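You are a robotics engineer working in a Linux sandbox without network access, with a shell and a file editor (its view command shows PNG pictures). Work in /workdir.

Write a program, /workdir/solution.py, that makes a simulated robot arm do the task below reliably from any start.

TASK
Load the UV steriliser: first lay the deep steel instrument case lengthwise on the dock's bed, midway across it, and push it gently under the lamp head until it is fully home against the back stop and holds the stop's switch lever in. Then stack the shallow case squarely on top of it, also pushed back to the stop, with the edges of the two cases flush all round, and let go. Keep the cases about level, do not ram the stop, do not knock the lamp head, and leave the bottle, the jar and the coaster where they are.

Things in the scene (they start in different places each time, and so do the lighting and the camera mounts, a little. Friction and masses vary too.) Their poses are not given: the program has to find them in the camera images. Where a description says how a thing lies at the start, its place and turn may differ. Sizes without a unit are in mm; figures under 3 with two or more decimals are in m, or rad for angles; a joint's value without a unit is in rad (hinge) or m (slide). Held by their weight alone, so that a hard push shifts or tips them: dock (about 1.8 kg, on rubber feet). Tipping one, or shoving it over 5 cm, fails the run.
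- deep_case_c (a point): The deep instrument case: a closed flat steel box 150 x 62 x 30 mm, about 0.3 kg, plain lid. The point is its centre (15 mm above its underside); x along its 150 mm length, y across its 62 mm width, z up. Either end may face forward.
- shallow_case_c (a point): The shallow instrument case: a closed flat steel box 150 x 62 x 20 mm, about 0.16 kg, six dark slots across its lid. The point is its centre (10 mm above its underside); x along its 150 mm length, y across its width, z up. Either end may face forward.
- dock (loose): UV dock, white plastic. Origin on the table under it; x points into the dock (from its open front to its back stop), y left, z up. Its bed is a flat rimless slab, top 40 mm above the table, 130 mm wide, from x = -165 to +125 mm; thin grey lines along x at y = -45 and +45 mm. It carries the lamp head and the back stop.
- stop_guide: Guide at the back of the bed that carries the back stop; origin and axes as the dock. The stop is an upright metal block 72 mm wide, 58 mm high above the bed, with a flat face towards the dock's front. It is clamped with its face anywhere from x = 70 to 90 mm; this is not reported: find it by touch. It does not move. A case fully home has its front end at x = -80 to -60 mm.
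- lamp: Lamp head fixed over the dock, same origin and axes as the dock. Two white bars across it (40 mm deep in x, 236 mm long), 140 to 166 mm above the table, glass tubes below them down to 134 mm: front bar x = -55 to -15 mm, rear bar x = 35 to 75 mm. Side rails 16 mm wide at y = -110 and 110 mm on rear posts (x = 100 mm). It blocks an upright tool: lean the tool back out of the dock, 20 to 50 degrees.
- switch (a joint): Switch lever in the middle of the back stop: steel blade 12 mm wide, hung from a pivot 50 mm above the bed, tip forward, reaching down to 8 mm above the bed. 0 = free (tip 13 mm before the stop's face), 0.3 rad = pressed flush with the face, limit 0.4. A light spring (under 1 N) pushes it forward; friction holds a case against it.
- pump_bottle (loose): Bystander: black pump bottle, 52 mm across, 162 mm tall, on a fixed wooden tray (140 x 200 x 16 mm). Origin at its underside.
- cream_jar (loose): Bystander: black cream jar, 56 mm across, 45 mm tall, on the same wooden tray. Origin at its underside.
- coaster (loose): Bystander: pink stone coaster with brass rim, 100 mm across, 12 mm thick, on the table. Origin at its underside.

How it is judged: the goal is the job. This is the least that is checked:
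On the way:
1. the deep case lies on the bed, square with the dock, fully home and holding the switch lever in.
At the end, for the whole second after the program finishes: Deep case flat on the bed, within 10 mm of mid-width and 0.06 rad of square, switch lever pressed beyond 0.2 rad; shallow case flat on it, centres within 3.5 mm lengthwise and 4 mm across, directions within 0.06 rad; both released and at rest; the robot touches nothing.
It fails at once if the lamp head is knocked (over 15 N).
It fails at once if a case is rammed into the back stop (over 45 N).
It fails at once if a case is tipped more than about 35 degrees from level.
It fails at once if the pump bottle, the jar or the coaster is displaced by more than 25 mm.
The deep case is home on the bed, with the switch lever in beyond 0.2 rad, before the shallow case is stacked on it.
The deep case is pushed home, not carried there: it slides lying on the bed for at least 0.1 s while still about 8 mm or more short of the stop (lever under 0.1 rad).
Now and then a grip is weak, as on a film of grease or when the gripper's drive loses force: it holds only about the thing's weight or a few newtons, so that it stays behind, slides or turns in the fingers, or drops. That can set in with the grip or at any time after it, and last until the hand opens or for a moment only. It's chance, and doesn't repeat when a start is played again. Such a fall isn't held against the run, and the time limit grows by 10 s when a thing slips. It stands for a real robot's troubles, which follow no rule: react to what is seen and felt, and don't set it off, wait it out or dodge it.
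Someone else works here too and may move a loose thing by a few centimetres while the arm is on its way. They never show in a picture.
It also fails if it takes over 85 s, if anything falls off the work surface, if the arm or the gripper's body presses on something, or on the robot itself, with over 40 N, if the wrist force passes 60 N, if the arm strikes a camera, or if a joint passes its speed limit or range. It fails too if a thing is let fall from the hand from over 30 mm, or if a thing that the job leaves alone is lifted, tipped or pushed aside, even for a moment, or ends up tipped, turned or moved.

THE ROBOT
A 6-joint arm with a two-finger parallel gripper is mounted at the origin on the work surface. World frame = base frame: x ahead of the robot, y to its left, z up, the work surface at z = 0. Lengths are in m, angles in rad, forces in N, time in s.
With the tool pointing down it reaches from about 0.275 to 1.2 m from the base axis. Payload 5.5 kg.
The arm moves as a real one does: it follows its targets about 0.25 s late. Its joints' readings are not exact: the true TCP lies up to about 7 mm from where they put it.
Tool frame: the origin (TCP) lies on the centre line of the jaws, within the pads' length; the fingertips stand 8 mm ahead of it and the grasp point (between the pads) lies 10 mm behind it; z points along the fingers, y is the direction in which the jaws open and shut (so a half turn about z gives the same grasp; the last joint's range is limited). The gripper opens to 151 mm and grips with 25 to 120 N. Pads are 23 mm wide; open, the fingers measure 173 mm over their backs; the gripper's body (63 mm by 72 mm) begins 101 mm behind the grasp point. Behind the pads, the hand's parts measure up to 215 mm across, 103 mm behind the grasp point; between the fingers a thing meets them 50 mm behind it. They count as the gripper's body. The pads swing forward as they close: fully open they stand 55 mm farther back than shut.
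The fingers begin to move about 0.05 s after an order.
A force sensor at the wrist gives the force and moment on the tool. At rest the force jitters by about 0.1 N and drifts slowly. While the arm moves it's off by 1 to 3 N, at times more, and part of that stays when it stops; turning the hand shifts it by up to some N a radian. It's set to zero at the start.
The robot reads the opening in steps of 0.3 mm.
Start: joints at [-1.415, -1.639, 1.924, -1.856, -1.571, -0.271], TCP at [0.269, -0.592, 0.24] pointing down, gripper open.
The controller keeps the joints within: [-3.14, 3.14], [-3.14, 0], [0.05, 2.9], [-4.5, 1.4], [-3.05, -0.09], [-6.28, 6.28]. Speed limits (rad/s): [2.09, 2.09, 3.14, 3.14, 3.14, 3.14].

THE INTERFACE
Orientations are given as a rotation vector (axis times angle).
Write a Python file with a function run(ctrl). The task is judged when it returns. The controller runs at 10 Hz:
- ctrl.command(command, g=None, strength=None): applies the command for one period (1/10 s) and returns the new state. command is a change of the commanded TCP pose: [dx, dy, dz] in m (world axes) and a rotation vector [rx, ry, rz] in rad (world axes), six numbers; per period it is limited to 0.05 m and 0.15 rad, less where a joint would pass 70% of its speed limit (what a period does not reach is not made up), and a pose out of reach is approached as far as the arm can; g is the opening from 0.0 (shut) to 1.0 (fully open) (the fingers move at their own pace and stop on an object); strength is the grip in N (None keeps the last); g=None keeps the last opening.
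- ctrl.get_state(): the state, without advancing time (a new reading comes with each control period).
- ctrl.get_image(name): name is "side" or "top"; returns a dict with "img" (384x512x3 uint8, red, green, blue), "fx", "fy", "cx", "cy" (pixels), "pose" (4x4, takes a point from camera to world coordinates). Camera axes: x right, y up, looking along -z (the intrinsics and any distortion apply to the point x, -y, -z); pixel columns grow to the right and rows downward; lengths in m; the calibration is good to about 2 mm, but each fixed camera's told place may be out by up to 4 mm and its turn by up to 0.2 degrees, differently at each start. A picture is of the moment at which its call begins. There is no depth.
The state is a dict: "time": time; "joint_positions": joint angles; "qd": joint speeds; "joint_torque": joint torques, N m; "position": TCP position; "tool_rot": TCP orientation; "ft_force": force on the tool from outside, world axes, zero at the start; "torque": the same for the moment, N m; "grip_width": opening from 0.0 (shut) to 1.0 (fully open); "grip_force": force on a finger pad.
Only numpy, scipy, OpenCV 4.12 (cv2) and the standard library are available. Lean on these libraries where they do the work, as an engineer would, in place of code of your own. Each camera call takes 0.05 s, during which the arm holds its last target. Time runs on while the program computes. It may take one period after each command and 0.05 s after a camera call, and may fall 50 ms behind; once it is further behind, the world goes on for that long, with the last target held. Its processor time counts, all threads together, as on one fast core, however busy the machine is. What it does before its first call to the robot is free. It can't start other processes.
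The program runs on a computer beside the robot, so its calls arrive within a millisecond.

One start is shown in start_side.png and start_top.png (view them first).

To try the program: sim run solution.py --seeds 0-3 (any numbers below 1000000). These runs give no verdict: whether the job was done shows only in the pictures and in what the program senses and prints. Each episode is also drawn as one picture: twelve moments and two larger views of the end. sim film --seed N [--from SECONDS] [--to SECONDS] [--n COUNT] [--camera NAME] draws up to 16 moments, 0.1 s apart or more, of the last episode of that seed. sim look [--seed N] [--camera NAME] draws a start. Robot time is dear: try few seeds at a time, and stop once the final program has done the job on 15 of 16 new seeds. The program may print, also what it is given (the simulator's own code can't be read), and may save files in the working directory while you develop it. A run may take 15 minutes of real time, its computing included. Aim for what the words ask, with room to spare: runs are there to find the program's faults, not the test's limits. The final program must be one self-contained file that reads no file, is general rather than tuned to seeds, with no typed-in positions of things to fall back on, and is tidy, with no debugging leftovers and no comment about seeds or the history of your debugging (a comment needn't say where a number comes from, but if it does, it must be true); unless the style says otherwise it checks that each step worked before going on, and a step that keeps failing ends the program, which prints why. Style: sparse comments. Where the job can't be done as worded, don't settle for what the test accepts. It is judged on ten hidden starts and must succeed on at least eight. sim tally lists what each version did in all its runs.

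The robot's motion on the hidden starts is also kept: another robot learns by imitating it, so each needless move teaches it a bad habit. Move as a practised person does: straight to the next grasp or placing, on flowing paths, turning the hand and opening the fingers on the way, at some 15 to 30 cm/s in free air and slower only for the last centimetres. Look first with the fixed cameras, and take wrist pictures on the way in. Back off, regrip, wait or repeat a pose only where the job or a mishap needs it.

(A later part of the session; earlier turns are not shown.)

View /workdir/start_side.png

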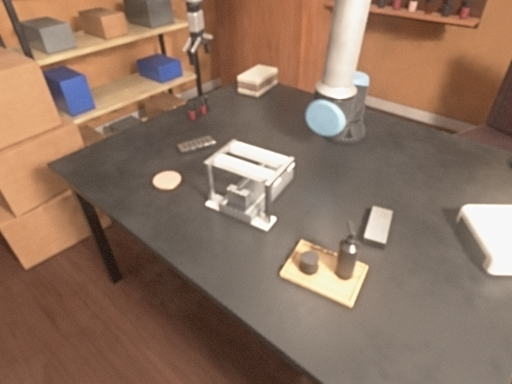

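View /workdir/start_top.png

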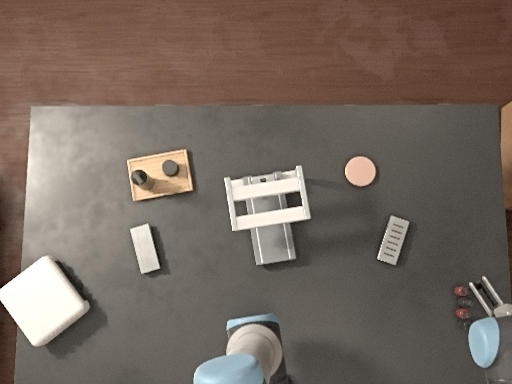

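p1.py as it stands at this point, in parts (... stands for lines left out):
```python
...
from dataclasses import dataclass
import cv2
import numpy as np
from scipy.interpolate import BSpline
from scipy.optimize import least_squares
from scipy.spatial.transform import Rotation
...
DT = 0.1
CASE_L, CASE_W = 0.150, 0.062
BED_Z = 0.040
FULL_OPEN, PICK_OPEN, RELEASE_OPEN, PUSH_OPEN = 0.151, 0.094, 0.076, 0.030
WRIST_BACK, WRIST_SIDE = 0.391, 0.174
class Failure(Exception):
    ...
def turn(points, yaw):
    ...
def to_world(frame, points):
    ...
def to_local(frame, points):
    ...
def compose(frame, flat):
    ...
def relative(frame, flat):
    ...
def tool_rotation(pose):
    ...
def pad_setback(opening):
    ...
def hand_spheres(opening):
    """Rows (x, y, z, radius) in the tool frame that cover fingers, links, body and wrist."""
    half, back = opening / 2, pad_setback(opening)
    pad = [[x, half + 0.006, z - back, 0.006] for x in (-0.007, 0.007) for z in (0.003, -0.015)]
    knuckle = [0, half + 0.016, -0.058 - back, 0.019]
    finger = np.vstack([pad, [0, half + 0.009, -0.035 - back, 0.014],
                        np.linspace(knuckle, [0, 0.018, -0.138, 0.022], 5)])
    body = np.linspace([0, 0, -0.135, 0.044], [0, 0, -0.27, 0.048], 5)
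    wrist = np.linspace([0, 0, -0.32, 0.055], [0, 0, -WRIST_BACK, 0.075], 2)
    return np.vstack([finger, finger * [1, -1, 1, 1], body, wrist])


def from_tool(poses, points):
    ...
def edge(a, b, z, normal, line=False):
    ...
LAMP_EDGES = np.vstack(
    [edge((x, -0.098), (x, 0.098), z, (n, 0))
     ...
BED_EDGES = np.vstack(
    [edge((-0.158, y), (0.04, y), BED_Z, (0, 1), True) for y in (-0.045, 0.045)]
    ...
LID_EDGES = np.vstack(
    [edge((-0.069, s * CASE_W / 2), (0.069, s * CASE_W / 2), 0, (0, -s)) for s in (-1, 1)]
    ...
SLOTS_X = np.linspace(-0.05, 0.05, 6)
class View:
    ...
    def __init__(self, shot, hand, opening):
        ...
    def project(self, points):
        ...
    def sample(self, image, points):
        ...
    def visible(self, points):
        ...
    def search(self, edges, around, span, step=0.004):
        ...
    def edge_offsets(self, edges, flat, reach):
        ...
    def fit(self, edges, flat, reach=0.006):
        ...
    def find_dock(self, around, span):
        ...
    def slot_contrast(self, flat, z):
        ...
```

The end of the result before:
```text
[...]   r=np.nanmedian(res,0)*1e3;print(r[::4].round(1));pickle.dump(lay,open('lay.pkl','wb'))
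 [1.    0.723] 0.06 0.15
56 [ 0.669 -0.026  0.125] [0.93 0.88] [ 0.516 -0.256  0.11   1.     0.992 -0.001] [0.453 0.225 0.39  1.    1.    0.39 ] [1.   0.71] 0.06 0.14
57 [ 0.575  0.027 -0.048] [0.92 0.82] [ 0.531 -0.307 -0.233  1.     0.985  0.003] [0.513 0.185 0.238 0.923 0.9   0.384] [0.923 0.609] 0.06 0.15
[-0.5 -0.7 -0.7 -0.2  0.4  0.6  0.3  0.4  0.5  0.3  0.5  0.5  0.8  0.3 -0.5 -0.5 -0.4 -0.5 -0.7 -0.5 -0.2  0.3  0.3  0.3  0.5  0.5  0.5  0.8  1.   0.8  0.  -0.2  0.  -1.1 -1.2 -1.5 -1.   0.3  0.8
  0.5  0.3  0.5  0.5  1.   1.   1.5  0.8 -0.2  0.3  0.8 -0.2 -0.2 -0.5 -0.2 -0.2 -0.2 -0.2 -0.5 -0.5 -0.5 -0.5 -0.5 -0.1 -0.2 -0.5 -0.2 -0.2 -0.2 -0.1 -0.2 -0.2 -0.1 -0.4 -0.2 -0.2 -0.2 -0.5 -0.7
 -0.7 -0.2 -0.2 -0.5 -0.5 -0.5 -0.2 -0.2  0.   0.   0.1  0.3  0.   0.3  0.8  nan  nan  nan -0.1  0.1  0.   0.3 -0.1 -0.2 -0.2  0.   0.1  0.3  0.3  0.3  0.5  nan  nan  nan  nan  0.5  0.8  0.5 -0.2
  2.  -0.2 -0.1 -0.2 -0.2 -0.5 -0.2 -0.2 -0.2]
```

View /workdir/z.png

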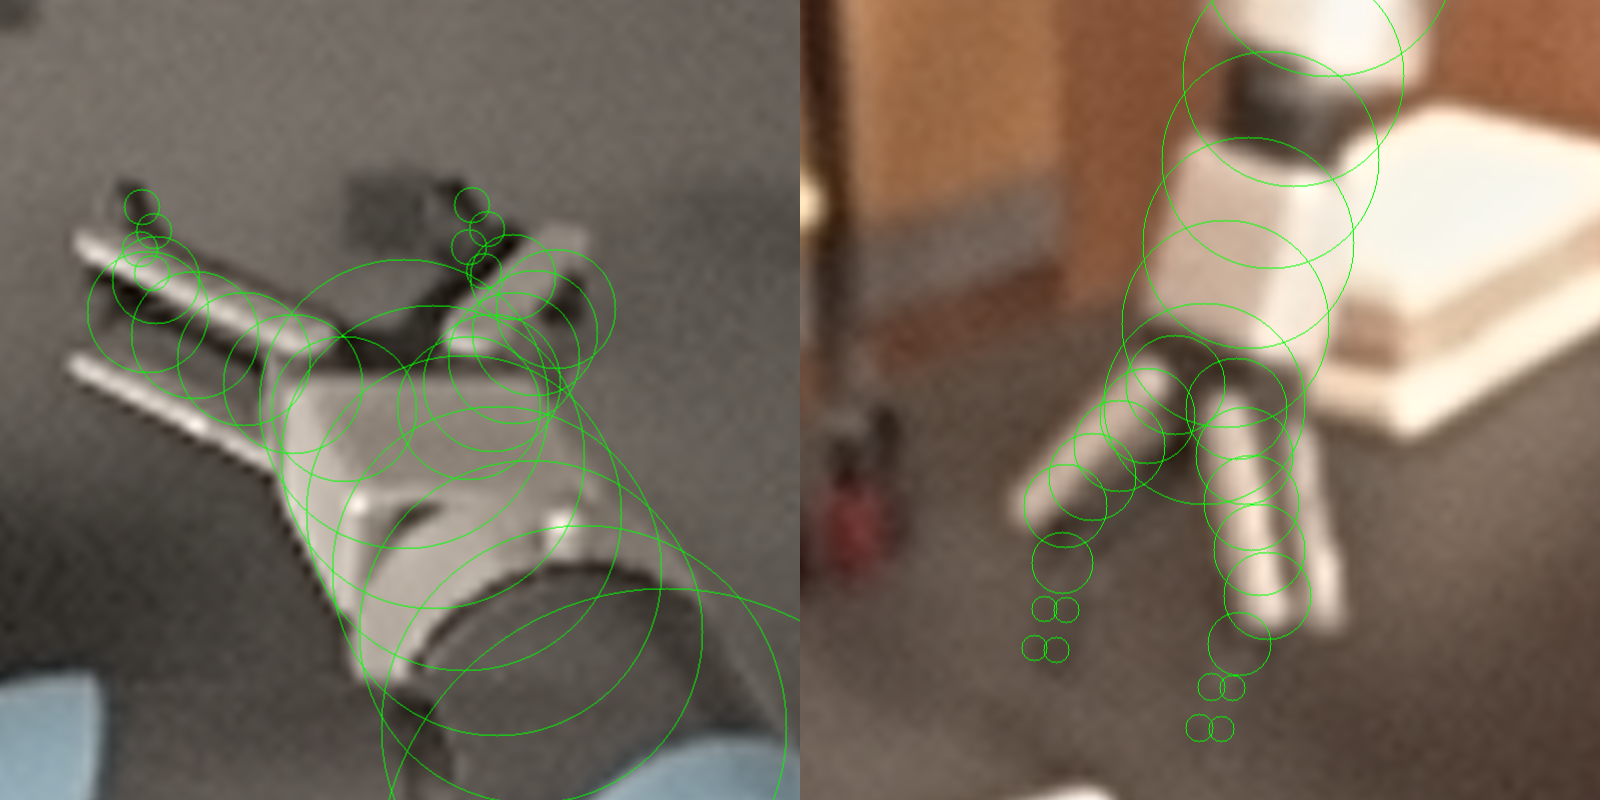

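```bash
cd /workdir; python3 - <<'E'
s=open('p1.py').read()
a=s.index("    knuckle = [0");b=s.index("    body = np.lin")
s=s[:a]+'''    links = [np.linspace([x, half + 0.022, -0.055 - back, 0.012], [x, 0.022, -0.135, 0.012], 6)
             for x in (-0.014, 0.014)]
    finger = np.vstack([pad, [0, half + 0.009, -0.035 - back, 0.014], *links])
'''+s[b:]
open('p1.py','w').write(s)
E
cat > p2.py <<'E'


# ---------------------------------------------------------------- planning

LEAN = np.radians(22)


@dataclass
class Box:
    frame: np.ndarray
    low: tuple
    high: tuple
    margin: float

    def distance(self, points):
        local = to_local(self.frame, points)
        out = np.maximum(self.low - local, local - self.high)
        return np.linalg.norm(np.maximum(out, 0), axis=-1) + np.minimum(out.max(-1), 0)


def dock_boxes(dock):
    """The lamp head with the space above it, the bed, and the posts with their feet."""
    return [Box(dock, (-0.055, -0.118, 0.134), (0.3, 0.118, 0.18), 0.03),
            Box(dock, (-0.165, -0.065, -0.3), (0.125, 0.065, BED_Z), 0.016),
            Box(dock, (0.07, -0.13, -0.3), (0.3, 0.13, 0.18), 0.02)]


def clearance(poses, spheres, boxes):
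    centres = from_tool(poses, spheres[:, :3])
    return np.stack([(box.distance(centres) - spheres[:, 3]).min(-1) for box in boxes], -1)


def wrist_point(poses):
    yaw, lean = poses[..., 3], poses[..., 4]
    axis = np.stack([np.cos(yaw) * np.sin(lean), np.sin(yaw) * np.sin(lean), -np.cos(lean)], -1)
    return np.moveaxis(poses[..., :3] - WRIST_BACK * axis, -1, 0)


def reach_margin(poses):
    """Room left before the wrist is too near the base axis or the elbow folds up."""
    x, y, z = wrist_point(poses)
    ahead = np.sqrt(np.maximum(x ** 2 + y ** 2 - WRIST_SIDE ** 2, 0))
    fold = np.hypot(ahead - 0.12 * np.cos(poses[..., 4]), z - 0.12 * np.sin(poses[..., 4]) - 0.181)
    return np.minimum(np.hypot(x, y) - 0.235, fold - 0.165)


def tip_pose(flat, along, low, opening, lean):
    """Hand pose with the fingertips' middle `along` a frame's axis and their lowest corner at `low`."""
    ahead = 0.008 - pad_setback(opening)
    xy = to_world(flat, [along - ahead * np.sin(lean), 0])
    return np.r_[xy, low + ahead * np.cos(lean) + 0.0115 * np.sin(lean), flat[2], lean]


def arc_length(path):
    return np.r_[0, np.cumsum(np.linalg.norm(np.diff(path[:, :3], axis=0), axis=1))]


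def spline_basis(count, samples):
    degree = min(3, count - 1)
    knots = np.pad(np.linspace(0, 1, count - degree + 1), degree, "edge")
    return BSpline(knots, np.eye(count), degree)(np.linspace(0, 1, samples))


def curve(*poses):
    return spline_basis(len(poses), 60) @ np.array(poses)


def plan_path(start, leave, arrive, goal, spheres, boxes):
    """A spline from start to goal, bent no more than clearance and reach demand."""
    straight = np.vstack([start[:3], np.linspace(start[:3] + leave, goal[:3] + arrive, 5), goal[:3]])
    angles = start[3:] + np.outer([0, 0, 0.2, 0.55, 0.9, 1, 1], goal[3:] - start[3:])
    basis = spline_basis(7, 30)

    def knots(bend):
        return np.c_[straight + np.pad(bend.reshape(5, 3), ((1, 1), (0, 0))), angles]

    def room(path):
        return np.c_[clearance(path, spheres, boxes), reach_margin(path), path[:, 2]]

    def shortfall(bend):
        return np.maximum(wanted - room(basis @ knots(bend)), 0).ravel()

    def cost(bend):
        points = np.pad(bend.reshape(5, 3), ((1, 1), (0, 0)))
        return np.r_[10 * shortfall(bend), np.diff(points, 2, axis=0).ravel(), 0.3 * bend, points[[1, 5]].ravel()]

    bend = np.zeros(15)
    s = arc_length(basis @ knots(bend))[:, None]
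    first, last = room(np.array([start, goal]))
    margins = [box.margin for box in boxes] + [0.02, 0.035]
    wanted = np.minimum(margins, np.minimum(first + 0.12 * s, last + 0.12 * (s[-1] - s)))
    if shortfall(bend).max() > 0.002:
        bows = [np.outer([0.2, 0.9, 1, 0.9, 0.2], [back, 0, up]).ravel()
                for back in (-0.16, -0.12, -0.08, -0.04, 0, 0.04) for up in (0.001, 0.025)]
        bend = min(bows, key=lambda b: (cost(b) ** 2).sum())
        bend = least_squares(cost, bend, x_scale=0.02, ftol=0.03, max_nfev=10).x
    path = spline_basis(7, 150) @ knots(bend)
    if np.any(room(path).min(0)[:-2] < np.minimum(0.004, np.minimum(first, last)[:-2] - 0.002)):
        raise Failure("no clear path for the hand")
    return path


def time_path(path, speed, initial=0.0, accel=0.6):
    """Resample a path once per period, within limits on speed, turning and the base joint's rate."""
    step = np.diff(path, axis=0)
    ds = np.linalg.norm(step * [1, 1, 1, 0.05, 0.05], axis=1) + 1e-9
    s = np.r_[0, np.cumsum(ds)]
    x, y, _ = wrist_point(path)
    base = np.unwrap(np.arctan2(y, x)) - np.arcsin(np.minimum(WRIST_SIDE / np.hypot(x, y), 1))
    rate = np.max([abs(np.diff(base)) / 1.15, np.hypot(*step[:, 3:].T) / 1.1, ds / speed], axis=0) / ds
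    bend = np.linalg.norm(np.gradient(step[:, :3] / ds[:, None], axis=0), axis=1) / ds
    v = np.r_[1 / np.maximum(rate, np.sqrt(bend / accel)), 0]
    v[0] = min(v[0], initial)
    for i in range(len(ds)):
        v[i + 1] = min(v[i + 1], np.sqrt(v[i] ** 2 + 2 * accel * ds[i]))
    for i in reversed(range(len(ds))):
        brake = accel if s[-1] - s[i] > 0.03 else accel / 3
        v[i] = min(v[i], np.sqrt(v[i + 1] ** 2 + 2 * brake * ds[i]))
    t = np.r_[0, np.cumsum(2 * ds / (v[:-1] + v[1:]))]
    ticks = np.linspace(0, t[-1], int(np.ceil(t[-1] / DT)) + 1)[1:]
    return np.stack([np.interp(ticks, t, column) for column in path.T], -1)


# ---------------------------------------------------------------- arm

class Mishap(Exception):
    """A step that went wrong but can be tried again."""


class Arm:
    def __init__(self, ctrl):
        self.ctrl = ctrl
        self.state = ctrl.get_state()
        self.target = self.pose
        self.speed = 0.0
        self.forces = [self.force]

    @property
    def pose(self):
        yaw, pitch, _ = Rotation.from_rotvec(self.state["tool_rot"]).as_euler("ZYX")
        return np.r_[self.state["position"], yaw, -pitch]

    @property
    def force(self):
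        return np.asarray(self.state["ft_force"])

    @property
    def opening(self):
        return self.state["grip_width"] * FULL_OPEN

    def step(self, pose, opening=None):
        spin = (tool_rotation(pose) * tool_rotation(self.target).inv()).as_rotvec()
        shift = pose[:3] - self.target[:3]
        g = None if opening is None else opening / FULL_OPEN
        self.state = self.ctrl.command(np.r_[shift, spin], g, 60)
        self.target, self.speed = np.array(pose), np.linalg.norm(shift) / DT
        self.forces.append(self.force)

    def travel(self, path, speed=0.28, opening=None):
        """Follow a path, yielding the number of periods left after each one."""
        poses = time_path(path, speed, self.speed)
        limit = np.linalg.norm(self.force) + 14
        for i, pose in enumerate(poses):
            before = self.pose
            self.step(pose, opening)
            if np.linalg.norm(self.force) > limit:
                self.halt(before)
                raise Mishap("the hand met something on its way")
            yield len(poses) - 1 - i

    def move(self, *poses, speed=0.2, opening=None):
        for _ in self.travel(curve(self.target, *poses), speed, opening):
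            pass

    def halt(self, pose):
        count = int(np.linalg.norm((pose - self.target) * [1, 1, 1, 0.3, 0.3]) / 0.035) + 1
        for between in np.linspace(self.target, pose, count + 1)[1:]:
            self.step(between)
        self.speed = 0.0

    def look(self):
        self.state = self.ctrl.get_state()
        return View(self.ctrl.get_image("top"), self.pose, self.opening)
E
cat > p3.py <<'E'


# ---------------------------------------------------------------- the job

@dataclass(eq=False)
class Case:
    name: str
    height: float
    slotted: bool
    seat: float  # height of its underside once loaded
    flat: np.ndarray = None
    base: float = 0.0  # height of its underside now
    home: bool = False

    def edges(self, base):
        return LID_EDGES + [0, 0, base + self.height, 0, 0, 0]

    def box(self):
        return Box(self.flat, (-CASE_L / 2, -CASE_W / 2, -0.3),
                   (CASE_L / 2, CASE_W / 2, self.base + self.height), 0.014)


class Job:
    def __init__(self, ctrl):
        self.arm = Arm(ctrl)
        self.deep = Case("deep case", 0.030, False, BED_Z)
        self.shallow = Case("shallow case", 0.020, True, BED_Z + 0.030)
        self.cases = [self.deep, self.shallow]
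        self.bias = np.zeros(3)  # added to a flat pose seen by the camera, gives it in the arm's terms
        view = self.arm.look()
        self.dock = view.find_dock([0.6, 0, 0], [0.25, 0.4, 0.6])
        if self.dock is None:
            raise Failure("the dock is not in sight")
        for case in self.cases:
            if not self.locate(view, case, [0.55, 0, 0], [0.3, 0.55, 1.56], [0.0]):
                raise Failure(f"the {case.name} is not in sight")

    def look(self):
        """Take a picture and follow the dock, with whatever lies on it."""
        view = self.arm.look()
        dock = view.find_dock(self.dock, [0.07, 0.07, 0.3])
        if dock is not None:
            for case in self.cases:
                if case.base > 0:
                    case.flat = compose(dock, relative(self.dock, case.flat))
            self.dock = dock
        view.dock = self.dock
        return view

    def locate(self, view, case, around, span, bases):
        found = []
        for base in bases:
            guesses = [(guess, 0) for guess in view.search(case.edges(base), around, span)[:3]]
            if case.flat is not None and base == case.base:
                guesses.append((case.flat, 0.04))
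            for guess, trust in guesses:
                flat, seen, matched = view.fit(case.edges(base), guess)
                slotted = view.slot_contrast(flat, base + case.height) > 0.12
                if matched > max(0.76 * seen, 0.25) and slotted == case.slotted:
                    found.append((matched + trust, base, flat))
        if found:
            _, case.base, case.flat = max(found, key=lambda f: f[0])
        return bool(found)

    def lay_spot(self, case):
        """Where a case is laid, in the dock's frame: the shallow one just safely on the deep one."""
        if case is self.deep:
            return np.array([-0.06, 0, 0])
        x, y, _ = relative(self.dock, self.deep.flat)
        return np.array([x - 0.053, y, 0])

    def choose_grasp(self, case):
        """The grasp nearest the case's middle, with the least lean, that has room here and in the dock."""
        case.flat[2] = (case.flat[2] - self.dock[2] + np.pi / 2) % np.pi - np.pi / 2 + self.dock[2]
        spot = compose(self.dock, self.lay_spot(case))
        low = 0.35 * case.height + 0.0015
        options = [(along, lean) for lean in np.radians([22, 20, 27, 32, 37, 42])
                   for along in (-0.03, -0.043, -0.056)]
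        picks = np.array([tip_pose(case.flat, a, case.base + low, CASE_W, lean) for a, lean in options])
        lays = np.array([tip_pose(spot, a, case.seat + low + 0.01, CASE_W, lean) for a, lean in options])
        lamp = dock_boxes(self.dock)[:1]
        room = np.min([clearance(picks, hand_spheres(PICK_OPEN), lamp)[:, 0],
                       clearance(lays, hand_spheres(CASE_W), lamp)[:, 0],
                       reach_margin(picks) + 0.018, reach_margin(lays) + 0.018], axis=0)
        if room.max() < 0.005:
            raise Failure(f"no room to grasp the {case.name}")
        return picks[np.argmax(np.minimum(room, 0.018))] + np.r_[self.bias, 0, 0]

    def approach(self, case):
        """Go straight to the grasp, watching for things being moved on the way."""
        arm = self.arm
        for _ in range(5):
            grasp = self.choose_grasp(case)
            planned = np.array([case.flat, self.dock])
            leave = turn([-0.035, 0, 0.015], arm.target[3]) if arm.target[2] < 0.12 else 0.1 * (grasp - arm.target)[:3]
            arrive = turn([-0.025, 0, 0.06], grasp[3])
            boxes = dock_boxes(self.dock) + [c.box() for c in self.cases]
            for box in boxes:
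                box.frame = box.frame + self.bias
            path = plan_path(arm.target, leave, arrive, grasp, hand_spheres(PICK_OPEN), boxes)
            for left in arm.travel(path, opening=PICK_OPEN):
                if left % 5 == 0:
                    self.locate(self.look(), case, case.flat, [0.07, 0.07, 0.48], [case.base])
                    if abs(([case.flat, self.dock] - planned) * [1, 1, 0.08]).max() > 0.005:
                        print("moved", [case.flat, self.dock] - planned)
                        break
            else:
                return
        raise Mishap(f"the {case.name} keeps moving")

    def grip(self, case):
        arm = self.arm
        rest = arm.force[2]
        for _ in range(12):
            before = arm.opening
            pressed = arm.force[2] - rest > 12
            arm.step(arm.target + [0, 0, 0.002 * pressed, 0, 0], CASE_W - 0.012)
            if abs(arm.opening - before) < 0.0005 and arm.opening < CASE_W + 0.003:
                break
        print("grip", arm.opening, arm.state["grip_force"], arm.force)
        if abs(arm.opening - CASE_W) > 0.004:
            raise Mishap(f"the fingers missed the {case.name}")

    def carry(self, case):
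        arm = self.arm
        start = arm.target
        ahead = to_local(start[[0, 1, 3]], (case.flat + self.bias)[:2])[0]
        above = start[2] - case.base

        def hand_at(spot, z):
            flat = compose(self.dock, spot) + self.bias
            return np.r_[to_world(flat, [-ahead, 0]), z + above, flat[2], start[4]]

        rim = [[ahead + x, y, z - above] for x in np.linspace(-CASE_L / 2, CASE_L / 2, 7)
               for y in (-CASE_W / 2, CASE_W / 2) for z in (0, case.height)]
        rim = tool_rotation(start).inv().apply(turn(rim, start[3]))
        spheres = np.vstack([hand_spheres(CASE_W), np.pad(rim, ((0, 0), (0, 1)))])
        boxes = dock_boxes(self.dock) + [c.box() for c in self.cases if c is not case]
        for box in boxes:
            box.frame = box.frame + self.bias
        hover = hand_at(self.lay_spot(case), case.seat + 0.011)
        leave = [0, 0, max(0.6 * (hover[2] - start[2]), 0.012)]
        path = plan_path(start, leave, turn([-0.015, 0, 0.006], hover[3]), hover, spheres, boxes)
        for left in arm.travel(path, 0.25):
            if arm.opening < CASE_W - 0.005:
                raise Mishap(f"the {case.name} slipped out")
            if left % 4 == 0:
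                view = self.look()
                held = compose(arm.pose[[0, 1, 3]], [ahead, 0, 0])
                flat, seen, matched = view.fit(case.edges(arm.pose[2] - above), held - self.bias, 0.01)
                print("carry", left, relative(held, flat) * 1e3, round(seen, 2), round(matched, 2))
        self.bias[:2] = turn([0, -relative(held, flat)[1]], held[2])
        down = hand_at(self.lay_spot(case), case.seat + 0.003)
        arm.move(np.r_[down[:2], hover[2], down[3:]], down)
        rest = np.median(arm.forces[-4:], axis=0)[2]
        while arm.force[2] - rest < 5:
            if arm.pose[2] < down[2] - 0.009:
                raise Mishap("no touch")
            arm.step(arm.target - [0, 0, 0.0005, 0, 0])
        print("laid", (arm.pose[2] - down[2] + 0.003) * 1e3, arm.force)
        arm.step(np.r_[arm.target[:2], arm.pose[2] + 0.0005, arm.target[3:]], RELEASE_OPEN)
        arm.step(arm.target)
        case.flat, case.base = compose(self.dock, self.lay_spot(case)), case.seat

    def push(self, case):
        arm = self.arm
        x, y, _ = relative(self.dock, case.flat)
        line = compose(self.dock, [0, y, 0]) + self.bias
        axis = turn([1, 0, 0], line[2])

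        def pushing(end):
            for lean in np.arange(LEAN, 0, -0.002):
                low = case.seat + case.height / 2 + 0.003 - 0.023 * np.sin(lean)
                pose = tip_pose(line, end - 0.0115 * np.cos(lean), low, PUSH_OPEN, lean)
                if reach_margin(pose) > 0:
                    break
            return pose

        end = x - CASE_L / 2 - 0.015
        arm.move(pushing(end))
        for _ in range(4):
            arm.step(arm.target, PUSH_OPEN)
        rest = np.median(arm.forces[-3:], axis=0)
        speed = 0
        while (rest - arm.force) @ axis < 5:
            speed = min(speed + 0.03, np.clip(2.5 * (-0.082 - end), 0.008, 0.07))
            end += speed * DT
            if end > -0.045:
                raise Mishap("no stop")
            arm.step(pushing(end))
        print("stop", end, arm.force - rest)
        arm.step(pushing(end - 0.003))
        case.flat = compose(self.dock, [end + CASE_L / 2, y, 0])
        case.home = True

    def load(self):
        for case in self.cases:
            self.approach(case)
            self.grip(case)
            self.carry(case)
            self.push(case)
        self.arm.move(self.arm.target + np.r_[turn([-0.06, 0, 0.04], self.dock[2]), 0, -0.05])
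        self.arm.step(self.arm.target)
        self.look()


def run(ctrl):
    np.set_printoptions(precision=3, suppress=True)
    try:
        Job(ctrl).load()
    except (Failure, Mishap) as failure:
        print(f"Stopped: {failure}")
E
cat > wrap.py <<'E'


_run = run
def run(ctrl):
    import pickle,time
    np.set_printoptions(precision=3, suppress=True)
    L=[];I=[]
    class W:
        def command(s,c,g=None,st=None):
            r=ctrl.command(c,g,st);L.append((np.array(c),g,r));return r
        def get_state(s):return ctrl.get_state()
        def get_image(s,n):
            st=ctrl.get_state();r=ctrl.get_image(n);I.append((n,r,st));return r
    try:_run(W())
    finally:
        W().get_image('top');W().get_image('side')
        tag="%d"%(abs(I[0][1]['pose'][0][3])*1e7);print('tag',tag)
        pickle.dump((L,I),open(f'/workdir/data/r_{tag}.pkl','wb'))
E
cat > mk.sh <<'E'
cat p1.py p2.py p3.py > solution.py; cat solution.py wrap.py > dbg.py
E
sh mk.sh
cat > t2.py <<'E'
import solution as S, numpy as np, pickle, time, builtins,sys
from solution import *
lay=pickle.load(open('lay.pkl','rb'))
rec=[]
pp=S.plan_path
def plan(start,leave,arrive,goal,sp,boxes):
    t=time.process_time();p=pp(start,leave,arrive,goal,sp,boxes);t=time.process_time()-t
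    c=clearance(p,sp,boxes).min(0)*1e3
    rec.append('[%s r%d L%.2f T%.1f c%.2f]'%(' '.join('%d'%min(x,99) for x in c),reach_margin(p).min()*1e3,arc_length(p)[-1]/np.linalg.norm((goal-start)[:3]),len(time_path(p,.28))/10,t));paths.append(p)
    raise StopIteration(p)
S.plan_path=plan
tiles=[]
for k,(d,a,b) in enumerate(lay):
    if a[5]>b[5]:a,b=b,a
    j=Job.__new__(Job);j.arm=Arm.__new__(Arm);j.arm.target=np.array([.269,-.592,.24,-1.144,0]);j.arm.speed=0;j.dock=d;j.bias=np.zeros(3)
    j.deep=Case('d',.03,False,.04,a[:3].copy());j.shallow=Case('s',.02,True,.07,b[:3].copy());j.cases=[j.deep,j.shallow];rec.clear();paths=[]
    for c in j.cases:
        for f in(j.approach,j.carry):
            try:f(c)
            except StopIteration as e:j.arm.target=e.args[0][-1]
            except Failure as e:rec.append(str(e))
        rec.append('%d'%np.degrees(j.arm.target[4]+.001))
        c.flat=compose(d,[.015,0,0]);c.base=c.seat;j.arm.target=tip_pose(d,-.071,.049,.03,LEAN)
    print(k,*rec)
    im=np.full((240,330,3),255,np.uint8);px=lambda p:np.int32(np.stack([150-p[:,1]*300,260-p[:,0]*300],-1))
    for f,lo,hi in[(B.frame,B.low,B.high) for B in dock_boxes(d)[:2]]+[(q[:3],(-.075,-.031),(.075,.031)) for q in(a,b)]:
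        cv2.polylines(im,[px(to_world(f,[[lo[0],lo[1]],[lo[0],hi[1]],[min(hi[0],.12),hi[1]],[min(hi[0],.12),lo[1]]]))],True,(0,0,0))
    for p,col in zip(paths,[(255,0,0),(0,0,255),(0,160,0),(200,0,200)]):
        cv2.polylines(im,[px(p)],False,col);cv2.polylines(im,[np.int32(np.c_[150-p[:,1]*300,238-p[:,2]*300])],False,col)
    tiles.append(cv2.putText(im,str(k),(3,20),0,.6,0))
cv2.imwrite('z.png',np.vstack([np.hstack(tiles[i:i+6]) for i in range(0,36,6)]))
E
OMP_NUM_THREADS=1 python3 t2.py
```

View /workdir/z.png

```text
0 [99 80 99 15 99 r74 L1.02 T4.1 c0.00] [33 10 54 99 r134 L1.08 T2.0 c0.10] 22 [20 22 99 19 16 r85 L1.28 T2.1 c0.00] [24 39 33 10 r85 L1.15 T1.9 c0.08] 22
1 [99 99 99 15 99 r77 L1.04 T2.8 c0.00] [33 10 54 83 r77 L1.08 T2.0 c0.10] 22 [20 22 99 19 16 r124 L1.36 T2.1 c0.00] [24 32 32 10 r134 L1.18 T1.8 c0.14] 22
2 [99 99 99 15 99 r191 L1.04 T2.5 c0.00] [29 10 51 99 r150 L1.07 T2.1 c0.11] 22 [20 22 99 19 16 r155 L1.17 T2.3 c0.00] [24 39 32 10 r171 L1.09 T2.2 c0.09] 22
3 [99 99 99 15 99 r19 L1.02 T4.2 c0.08] [33 10 54 99 r83 L1.05 T2.3 c0.08] 22 [20 22 99 19 16 r115 L1.31 T2.0 c0.00] [24 38 33 10 r128 L1.17 T1.8 c0.11] 22
4 [99 81 99 15 99 r104 L1.02 T4.3 c0.00] [33 10 55 99 r150 L1.06 T2.2 c0.08] 22 [20 22 99 19 16 r131 L1.22 T2.2 c0.00] [24 39 32 10 r147 L1.11 T2.0 c0.09] 22
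5 [99 99 99 16 99 r19 L1.03 T4.0 c0.08] [33 10 55 99 r89 L1.07 T2.1 c0.10] 22 [20 22 99 19 16 r137 L1.15 T2.4 c0.00] [24 40 32 10 r154 L1.08 T2.3 c0.08] 22
6 [99 99 99 15 99 r120 L1.03 T2.6 c0.00] [33 10 55 99 r88 L1.09 T1.9 c0.12] 22 [20 22 99 19 16 r76 L1.16 T2.3 c0.00] [24 39 33 10 r93 L1.08 T2.2 c0.11] 22
7 [99 99 99 16 99 r259 L1.03 T2.4 c0.00] [29 10 51 99 r44 L1.07 T2.8 c0.10] 22 [20 22 99 19 16 r94 L1.31 T2.0 c0.00] [24 38 32 10 r102 L1.17 T1.8 c0.12] 22
8 [98 78 99 15 99 r19 L1.03 T4.1 c0.09] [33 10 54 99 r50 L1.10 T1.9 c0.11] 22 [20 22 99 19 16 r65 L1.14 T2.4 c0.00] [24 39 33 10 r72 L1.08 T2.3 c0.11] 22
9 [99 99 99 15 99 r129 L1.07 T2.1 c0.00] [33 10 55 99 r123 L1.05 T2.3 c0.08] 22 [20 22 99 19 16 r155 L1.28 T2.3 c0.11] [24 37 19 10 r157 L1.17 T2.1 c0.12] 22
10 [99 99 99 15 99 r27 L1.03 T4.1 c0.00] [33 10 54 99 r105 L1.08 T2.0 c0.10] 22 [20 22 99 19 16 r98 L1.24 T2.2 c0.00] [24 39 32 10 r114 L1.12 T2.0 c0.10] 22
11 [29 54 99 13 99 r24 L1.04 T3.8 c0.07] [29 10 54 74 r19 L1.21 T1.8 c0.11] 22 [20 22 99 19 16 r30 L1.44 T1.9 c0.00] [24 28 32 10 r43 L1.23 T1.7 c0.15] 22
12 [99 99 99 15 99 r143 L1.04 T2.5 c0.00] [33 10 54 99 r89 L1.07 T2.1 c0.12] 22 [20 22 99 19 16 r114 L1.15 T2.5 c0.01] [24 40 32 10 r123 L1.08 T2.3 c0.10] 22
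13 [99 99 99 15 99 r19 L1.02 T4.3 c0.08] [33 10 54 99 r112 L1.08 T2.0 c0.12] 22 [20 22 99 19 16 r42 L1.15 T2.4 c0.00] [24 40 32 10 r42 L1.08 T2.3 c0.08] 22
14 [29 76 99 15 99 r269 L1.02 T2.6 c0.10] [29 10 50 99 r132 L1.24 T1.8 c0.12] 22 [20 22 99 19 16 r75 L1.10 T2.8 c0.00] [24 39 32 10 r93 L1.05 T2.7 c0.01] 22
15 [99 99 99 15 99 r19 L1.03 T4.0 c0.10] [33 10 54 99 r94 L1.06 T2.1 c0.11] 22 [20 22 99 19 16 r100 L1.17 T2.4 c0.00] [24 39 33 10 r100 L1.08 T2.2 c0.10] 22
16 [99 55 99 15 99 r69 L1.04 T2.6 c0.00] [33 10 55 99 r69 L1.14 T1.7 c0.10] 22 [20 22 99 19 16 r50 L1.16 T2.5 c0.00] [24 40 33 10 r60 L1.08 T2.3 c0.09] 22
17 [99 99 99 15 99 r193 L1.03 T2.6 c0.00] [33 10 54 99 r125 L1.09 T1.9 c0.11] 22 [20 22 99 19 16 r123 L1.19 T2.4 c0.00] [24 39 32 10 r135 L1.09 T2.2 c0.10] 22
18 [99 99 99 15 99 r141 L1.04 T2.5 c0.00] [33 10 54 99 r82 L1.10 T1.9 c0.11] 22 [20 22 99 19 16 r40 L1.24 T2.1 c0.00] [24 39 32 10 r40 L1.13 T1.9 c0.11] 22
19 [38 93 58 15 99 r195 L1.03 T2.6 c0.00] [29 10 30 99 r35 L1.30 T2.0 c0.12] 22 [20 22 99 19 16 r64 L1.17 T2.4 c0.00] [24 40 33 10 r68 L1.09 T2.3 c0.10] 22
20 [99 99 99 15 99 r208 L1.03 T2.8 c0.00] [29 10 46 77 r85 L1.09 T2.0 c0.11] 22 [20 15 99 19 16 r82 L1.44 T1.9 c0.00] [24 24 32 10 r93 L1.23 T1.7 c0.12] 22
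21 [46 43 99 15 99 r64 L1.02 T4.2 c0.00] [33 10 55 99 r107 L1.16 T1.7 c0.10] 22 [20 22 99 19 16 r46 L1.12 T2.9 c0.00] [24 41 32 10 r58 L1.05 T2.7 c0.06] 22
22 [28 60 99 15 99 r158 L1.03 T2.7 c0.00] [29 10 53 99 r84 L1.21 T1.7 c0.10] 22 [20 22 99 19 16 r88 L1.17 T2.4 c0.00] [24 40 33 10 r91 L1.11 T2.3 c0.11] 22
23 [99 99 99 15 99 r190 L1.04 T2.3 c0.00] [33 10 54 99 r143 L1.04 T2.6 c0.10] 22 [20 22 99 19 16 r195 L1.25 T2.1 c0.00] [24 39 33 10 r215 L1.14 T1.9 c0.09] 22
24 [99 99 99 15 99 r29 L1.02 T4.4 c0.00] [33 10 54 99 r66 L1.04 T2.5 c0.10] 22 [20 22 99 19 16 r84 L1.20 T2.3 c0.00] [24 40 32 10 r93 L1.10 T2.1 c0.09] 22
25 [96 91 99 15 99 r19 L1.03 T4.0 c0.05] [33 10 54 99 r32 L1.08 T2.1 c0.11] 22 [20 22 99 19 16 r59 L1.18 T2.4 c0.00] [24 39 32 10 r64 L1.10 T2.2 c0.11] 22
26 [74 67 99 15 99 r162 L1.03 T2.8 c0.00] [33 10 55 99 r95 L1.16 T1.7 c0.11] 22 [20 22 99 19 16 r61 L1.27 T2.1 c0.00] [24 39 33 10 r71 L1.14 T1.9 c0.11] 22
27 [33 90 40 15 99 r278 L1.04 T2.5 c0.00] [28 10 54 99 r107 L1.37 T2.2 c0.09] 22 [20 22 99 19 16 r94 L1.19 T2.2 c0.00] [24 39 32 10 r103 L1.10 T2.1 c0.09] 22
28 [99 65 99 15 99 r33 L1.02 T4.6 c0.00] [33 10 55 99 r142 L1.09 T1.9 c0.11] 22 [20 22 99 19 16 r84 L1.11 T3.2 c0.09] [24 41 32 10 r81 L1.07 T3.0 c0.06] 22
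29 [27 61 87 13 99 r40 L1.06 T4.1 c0.09] [29 10 20 99 r19 L1.23 T2.1 c0.14] 22 [20 22 99 19 16 r33 L1.17 T2.5 c0.00] [24 39 32 10 r31 L1.10 T2.3 c0.10] 22
30 [99 97 99 15 99 r36 L1.03 T4.0 c0.00] [33 10 54 99 r100 L1.09 T1.9 c0.11] 22 [20 22 99 19 16 r118 L1.14 T2.5 c0.00] [24 40 32 10 r130 L1.07 T2.4 c0.09] 22
31 [99 66 99 15 99 r162 L1.03 T2.8 c0.00] [33 10 55 99 r109 L1.18 T1.8 c0.08] 22 [20 22 99 19 16 r37 L1.10 T2.8 c0.00] [24 40 32 11 r54 L1.05 T2.7 c0.06] 22
32 [14 60 40 4 99 r18 L1.10 T4.7 c0.10] [14 11 52 99 r74 L1.53 T2.2 c0.11] 20 [20 22 99 19 16 r60 L1.11 T2.8 c0.00] [24 41 32 10 r75 L1.06 T2.7 c0.06] 22
33 [88 85 99 15 99 r68 L1.02 T4.5 c0.00] [33 10 55 99 r76 L1.05 T2.3 c0.10] 22 [20 22 75 19 15 r58 L1.37 T2.3 c0.08] [24 39 32 10 r65 L1.26 T2.2 c0.11] 22
34 [99 99 99 15 99 r128 L1.04 T2.4 c0.00] [33 10 54 99 r53 L1.07 T2.1 c0.11] 22 [20 22 99 19 16 r43 L1.18 T2.2 c0.00] [24 38 32 10 r60 L1.10 T2.1 c0.11] 22
35 [99 56 99 15 99 r135 L1.03 T2.7 c0.00] [33 10 54 99 r96 L1.16 T1.7 c0.08] 22 [20 22 99 19 16 r36 L1.24 T2.2 c0.00] [24 39 32 10 r53 L1.12 T2.0 c0.11] 22
36 [93 99 99 15 99 r188 L1.03 T2.8 c0.00] [33 10 50 99 r138 L1.10 T1.9 c0.09] 22 [20 22 99 19 16 r124 L1.21 T2.1 c0.00] [24 39 33 10 r131 L1.12 T2.0 c0.11] 22
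37 [99 99 99 15 99 r19 L1.03 T4.1 c0.11] [33 10 54 99 r63 L1.05 T2.4 c0.13] 22 [20 22 99 19 16 r113 L1.19 T2.2 c0.00] [24 38 33 10 r129 L1.10 T2.1 c0.11] 22
38 [99 99 99 15 99 r142 L1.04 T2.4 c0.00] [33 10 54 99 r93 L1.06 T2.2 c0.09] 22 [20 22 99 19 16 r47 L1.24 T2.1 c0.00] [24 39 33 10 r47 L1.13 T1.9 c0.11] 22
39 [99 99 99 15 99 r143 L1.03 T2.7 c0.00] [33 10 54 99 r96 L1.05 T2.3 c0.09] 22 [20 22 99 19 16 r164 L1.28 T2.1 c0.00] [24 39 32 10 r179 L1.14 T1.9 c0.11] 22
40 [99 99 99 15 99 r177 L1.04 T2.2 c0.00] [33 10 54 99 r91 L1.04 T2.6 c0.09] 22 [20 22 99 19 16 r129 L1.31 T2.0 c0.00] [24 38 32 10 r139 L1.17 T1.8 c0.11] 22
41 [99 99 99 15 99 r59 L1.05 T2.4 c0.00] [33 10 55 99 r59 L1.08 T1.9 c0.11] 22 [20 22 99 19 16 r146 L1.14 T2.6 c0.00] [24 40 33 10 r162 L1.07 T2.5 c0.06] 22
42 [99 99 99 15 99 r103 L1.05 T2.4 c0.00] [33 10 54 99 r95 L1.09 T1.9 c0.12] 22 [20 22 99 19 16 r91 L1.23 T2.3 c0.10] [24 40 32 10 r99 L1.15 T2.2 c0.12] 22
43 [99 90 99 15 99 r74 L1.05 T2.3 c0.00] [33 10 54 99 r74 L1.10 T1.8 c0.10] 22 [20 22 99 19 16 r60 L1.12 T2.8 c0.00] [24 40 33 10 r74 L1.06 T2.7 c0.06] 22
44 [99 99 99 15 99 r20 L1.02 T4.4 c0.08] [33 10 55 99 r98 L1.03 T2.8 c0.09] 22 [20 22 99 19 16 r188 L1.37 T1.9 c0.00] [24 37 32 10 r204 L1.20 T1.7 c0.11] 22
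45 [53 72 99 15 99 r71 L1.02 T4.6 c0.00] [29 10 49 99 r89 L1.10 T2.1 c0.11] 22 [20 22 99 19 16 r29 L1.12 T2.5 c0.00] [24 39 32 10 r49 L1.07 T2.5 c0.09] 22
46 [99 99 99 15 99 r52 L1.02 T4.4 c0.00] [33 10 55 99 r142 L1.03 T2.7 c0.09] 22 [20 22 99 19 16 r183 L1.23 T2.1 c0.00] [24 39 32 10 r183 L1.12 T2.0 c0.14] 22
47 [99 99 99 15 99 r239 L1.02 T2.9 c0.00] [29 10 35 87 r60 L1.18 T2.3 c0.08] 22 [20 21 99 19 16 r100 L1.34 T1.9 c0.00] [24 22 32 10 r101 L1.20 T1.7 c0.11] 22
48 [99 83 99 15 99 r59 L1.02 T3.9 c0.00] [33 10 54 99 r113 L1.08 T2.0 c0.11] 22 [20 22 99 19 16 r99 L1.17 T2.3 c0.00] [24 39 33 10 r101 L1.09 T2.2 c0.10] 22
49 [27 29 99 14 99 r31 L1.02 T4.3 c0.06] [29 10 54 99 r63 L1.28 T1.9 c0.09] 22 [20 22 99 19 16 r65 L1.20 T2.2 c0.00] [24 39 33 10 r80 L1.11 T2.1 c0.10] 22
50 [99 99 99 15 99 r195 L1.04 T2.3 c0.00] [33 10 55 99 r168 L1.05 T2.2 c0.09] 22 [20 22 99 19 16 r145 L1.16 T2.5 c0.00] [24 40 32 10 r160 L1.07 T2.4 c0.12] 22
51 [99 99 99 15 99 r92 L1.03 T4.0 c0.00] [33 11 55 99 r149 L1.06 T2.1 c0.09] 22 [20 22 99 19 16 r89 L1.26 T2.0 c0.00] [24 37 32 10 r89 L1.15 T1.8 c0.07] 22
52 [99 40 99 15 99 r46 L1.02 T4.4 c0.00] [33 10 55 99 r150 L1.15 T1.7 c0.11] 22 [20 22 99 19 16 r80 L1.12 T2.7 c0.08] [24 41 32 10 r83 L1.08 T2.6 c0.09] 22
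53 [30 84 52 10 99 r19 L1.07 T4.2 c0.09] [29 10 54 99 r24 L1.28 T2.2 c0.08] 22 [20 22 99 19 16 r87 L1.31 T2.1 c0.08] [24 40 32 10 r86 L1.23 T1.9 c0.08] 22
54 [99 58 99 15 99 r19 L1.03 T3.8 c0.07] [33 10 54 99 r27 L1.10 T1.8 c0.09] 22 [20 22 99 19 16 r70 L1.35 T2.0 c0.00] [24 38 32 10 r83 L1.18 T1.8 c0.11] 22
55 [99 88 99 15 99 r63 L1.03 T4.4 c0.00] [33 10 54 99 r129 L1.08 T2.0 c0.11] 22 [20 22 88 19 16 r95 L1.34 T2.3 c0.10] [24 39 32 10 r101 L1.24 T2.1 c0.12] 22
56 [99 94 99 15 99 r164 L1.03 T2.6 c0.00] [33 10 54 99 r164 L1.10 T1.8 c0.09] 22 [20 22 99 19 16 r50 L1.18 T2.2 c0.00] [24 39 32 10 r50 L1.10 T2.1 c0.10] 22
57 [99 99 99 15 99 r172 L1.04 T2.4 c0.00] [29 10 54 79 r87 L1.08 T2.1 c0.11] 22 [20 14 99 19 16 r85 L1.41 T1.9 c0.00] [24 18 33 10 r85 L1.23 T1.7 c0.07] 22
```

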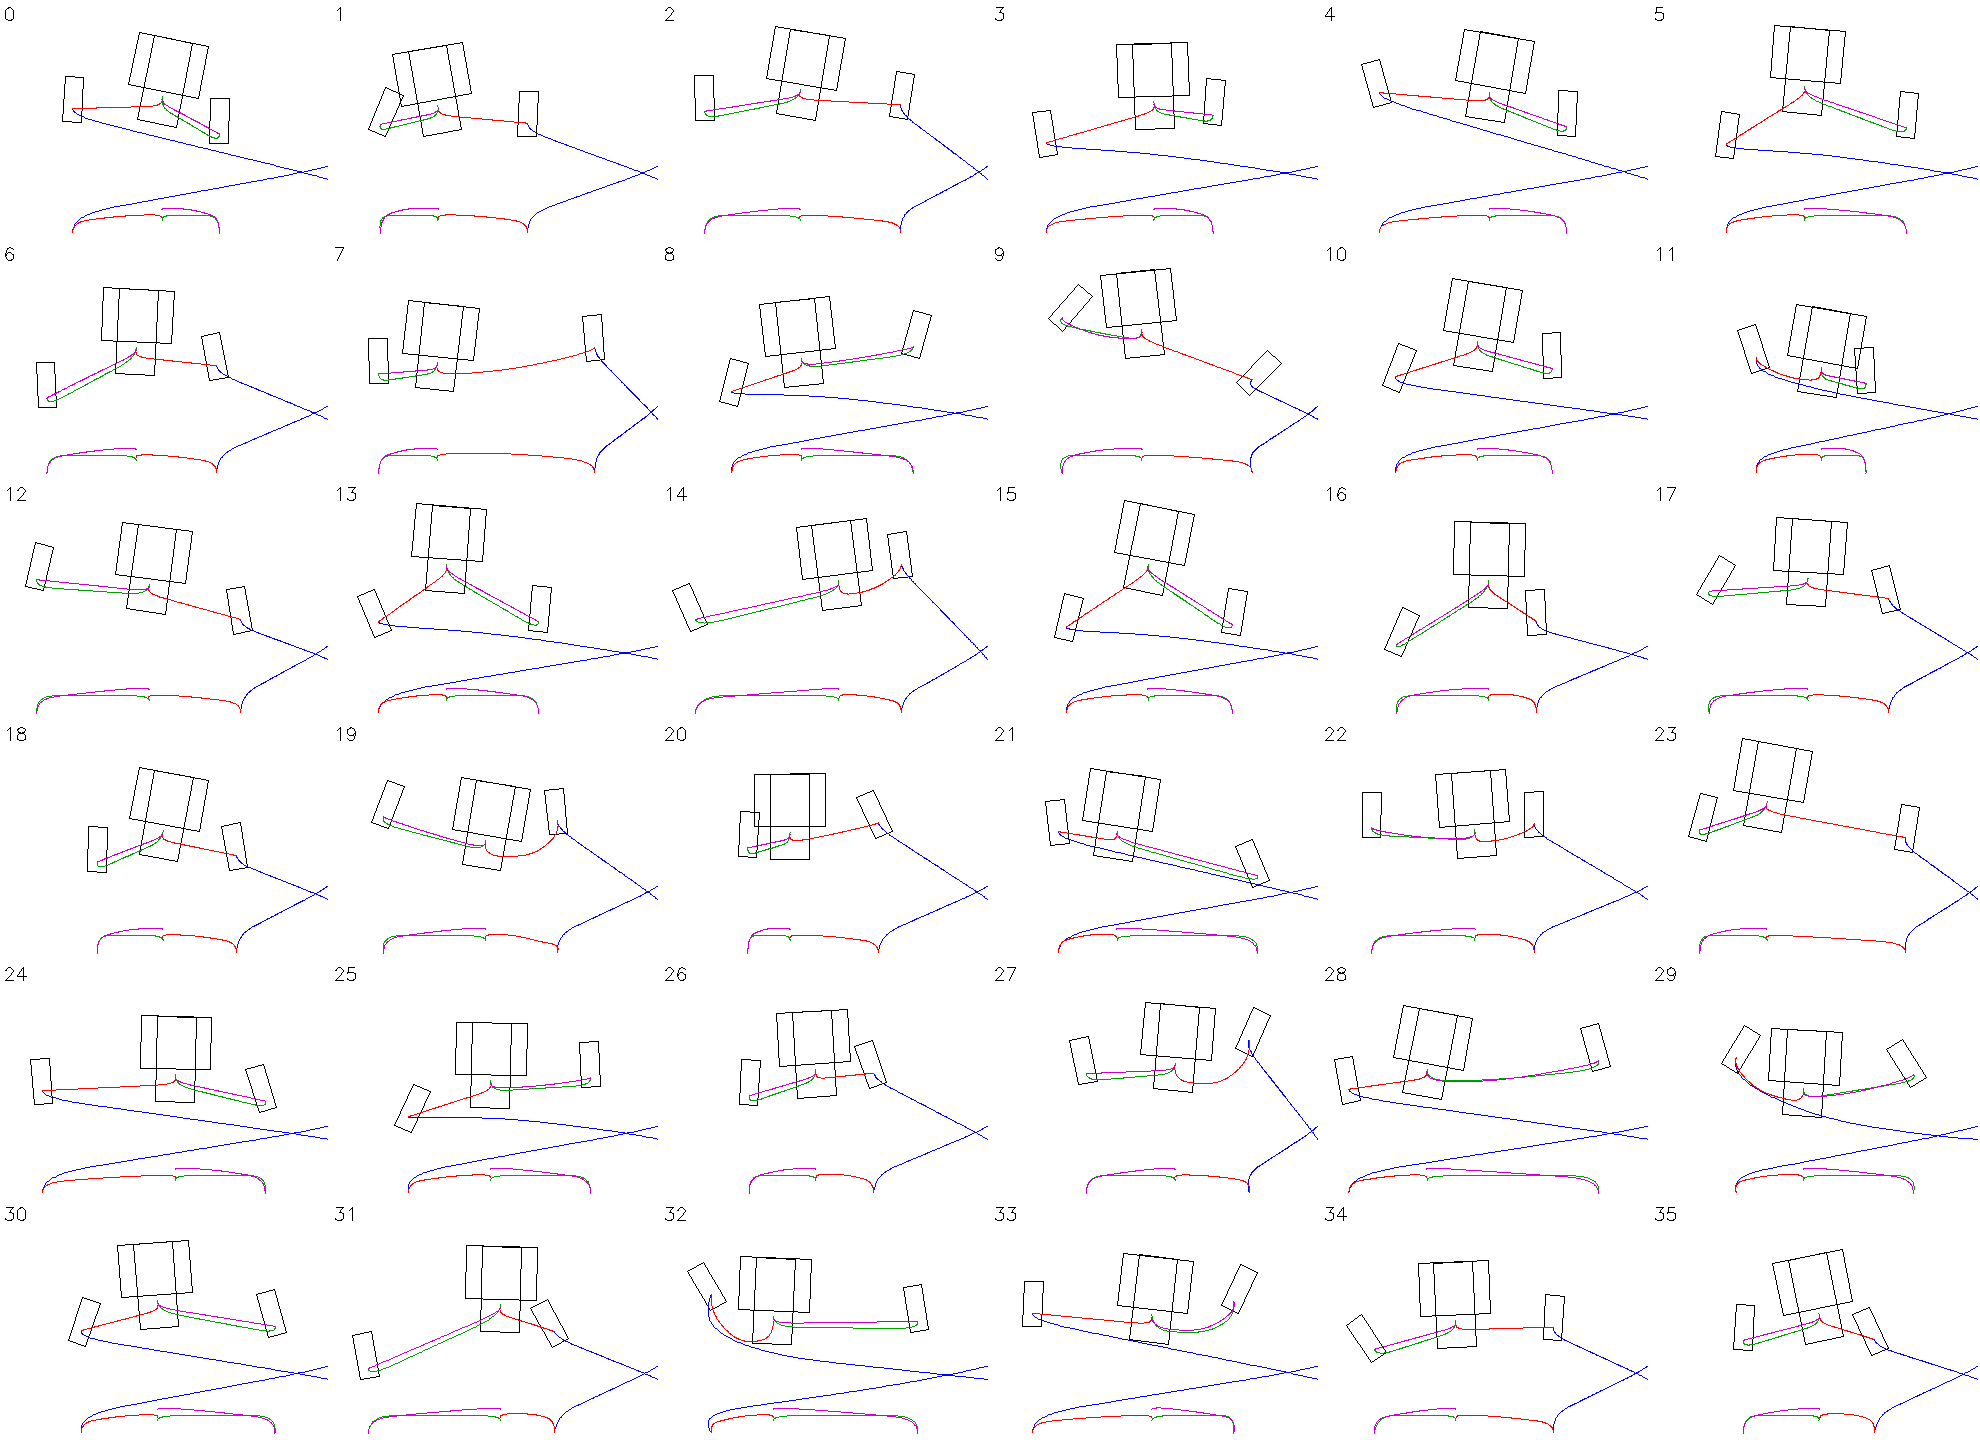

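```bash
cd /workdir; sim run dbg.py --seeds 0-1
```

```text
seed 0: ran (29.16 s, 0.66 s of it while the program computed)
  peaks (forces smoothed over 0.04 s; joint_speed as a share of its limit): {'wrist_N': 18.08, 'joint_speed': 0.45}
  printed:
    grip 0.06006455570291778 65.90783507141168 [-3.761 -0.538 14.295]
    carry 20 [ 1.06   1.119 -5.451] 0.58 0.58
    carry 16 [  0.616   1.285 -10.985] 0.58 0.58
    carry 12 [  0.587   1.399 -10.79 ] 0.58 0.58
    carry 8 [ 0.325  2.862 -4.429] 0.43 0.43
    carry 4 [  0.002   3.854 -19.85 ] 0.23 0.23
    carry 0 [-0.216  3.494 -9.878] 0.3 0.22
    laid 2.033452604496476 [-2.497  0.668  5.938]
    stop -0.06120270996093763 [-9.132  1.345  7.259]
    grip 0.05978518567639258 63.576830774682094 [-3.807  1.646 16.706]
    carry 16 [  1.089   5.128 -16.515] 0.66 0.62
    carry 12 [  1.394   4.685 -16.777] 0.66 0.65
    carry 8 [  1.203   4.53  -26.158] 0.42 0.42
    carry 4 [ -0.958   3.331 -23.489] 0.38 0.36
    carry 0 [ -1.209   3.528 -24.255] 0.37 0.33
    laid 0.9346515475898128 [-1.418  0.284  3.59 ]
    stop -0.061223003846034546 [-10.36    0.899   7.663]
    tag 3747310
seed 1: ran (26.18 s, 0.63 s of it while the program computed)
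  peaks (forces smoothed over 0.04 s; joint_speed as a share of its limit): {'wrist_N': 17.87, 'joint_speed': 0.56}
  printed:
    grip 0.06118203580901858 62.13623851945158 [-2.871  2.116 17.157]
    carry 20 [  2.775   8.881 -75.127] 0.62 0.62
    carry 16 [  2.729   8.7   -70.106] 0.62 0.62
    carry 12 [  3.347   8.352 -78.683] 0.62 0.62
    carry 8 [  3.668   7.994 -70.702] 0.46 0.46
    carry 4 [  0.022   7.514 -67.312] 0.26 0.24
    carry 0 [  4.12    7.866 -89.377] 0.36 0.28
    laid 0.6935616654500836 [-1.371  0.231  3.684]
    stop -0.06920270996093758 [-5.814 -0.38   4.36 ]
    grip 0.05978518567639258 64.50370922926881 [-2.3    0.193 14.532]
    carry 16 [-2.936  4.785 24.523] 0.38 0.38
    carry 12 [-2.488  5.07  31.136] 0.38 0.38
    carry 8 [-1.676  7.935 -4.243] 0.26 0.25
    carry 4 [ 0.366 10.742 22.777] 0.35 0.2
    carry 0 [ 0.254 12.836 50.162] 0.35 0.22
    laid 0.21162406949076523 [-1.193  0.021  6.883]
    stop -0.06932311676107357 [-9.799 -1.21   7.759]
    tag 3596986
seed 0 drawn, picture: /workdir/pics/film_16_0.png
seed 1 drawn, picture: /workdir/pics/film_16_1.png
2 run
```

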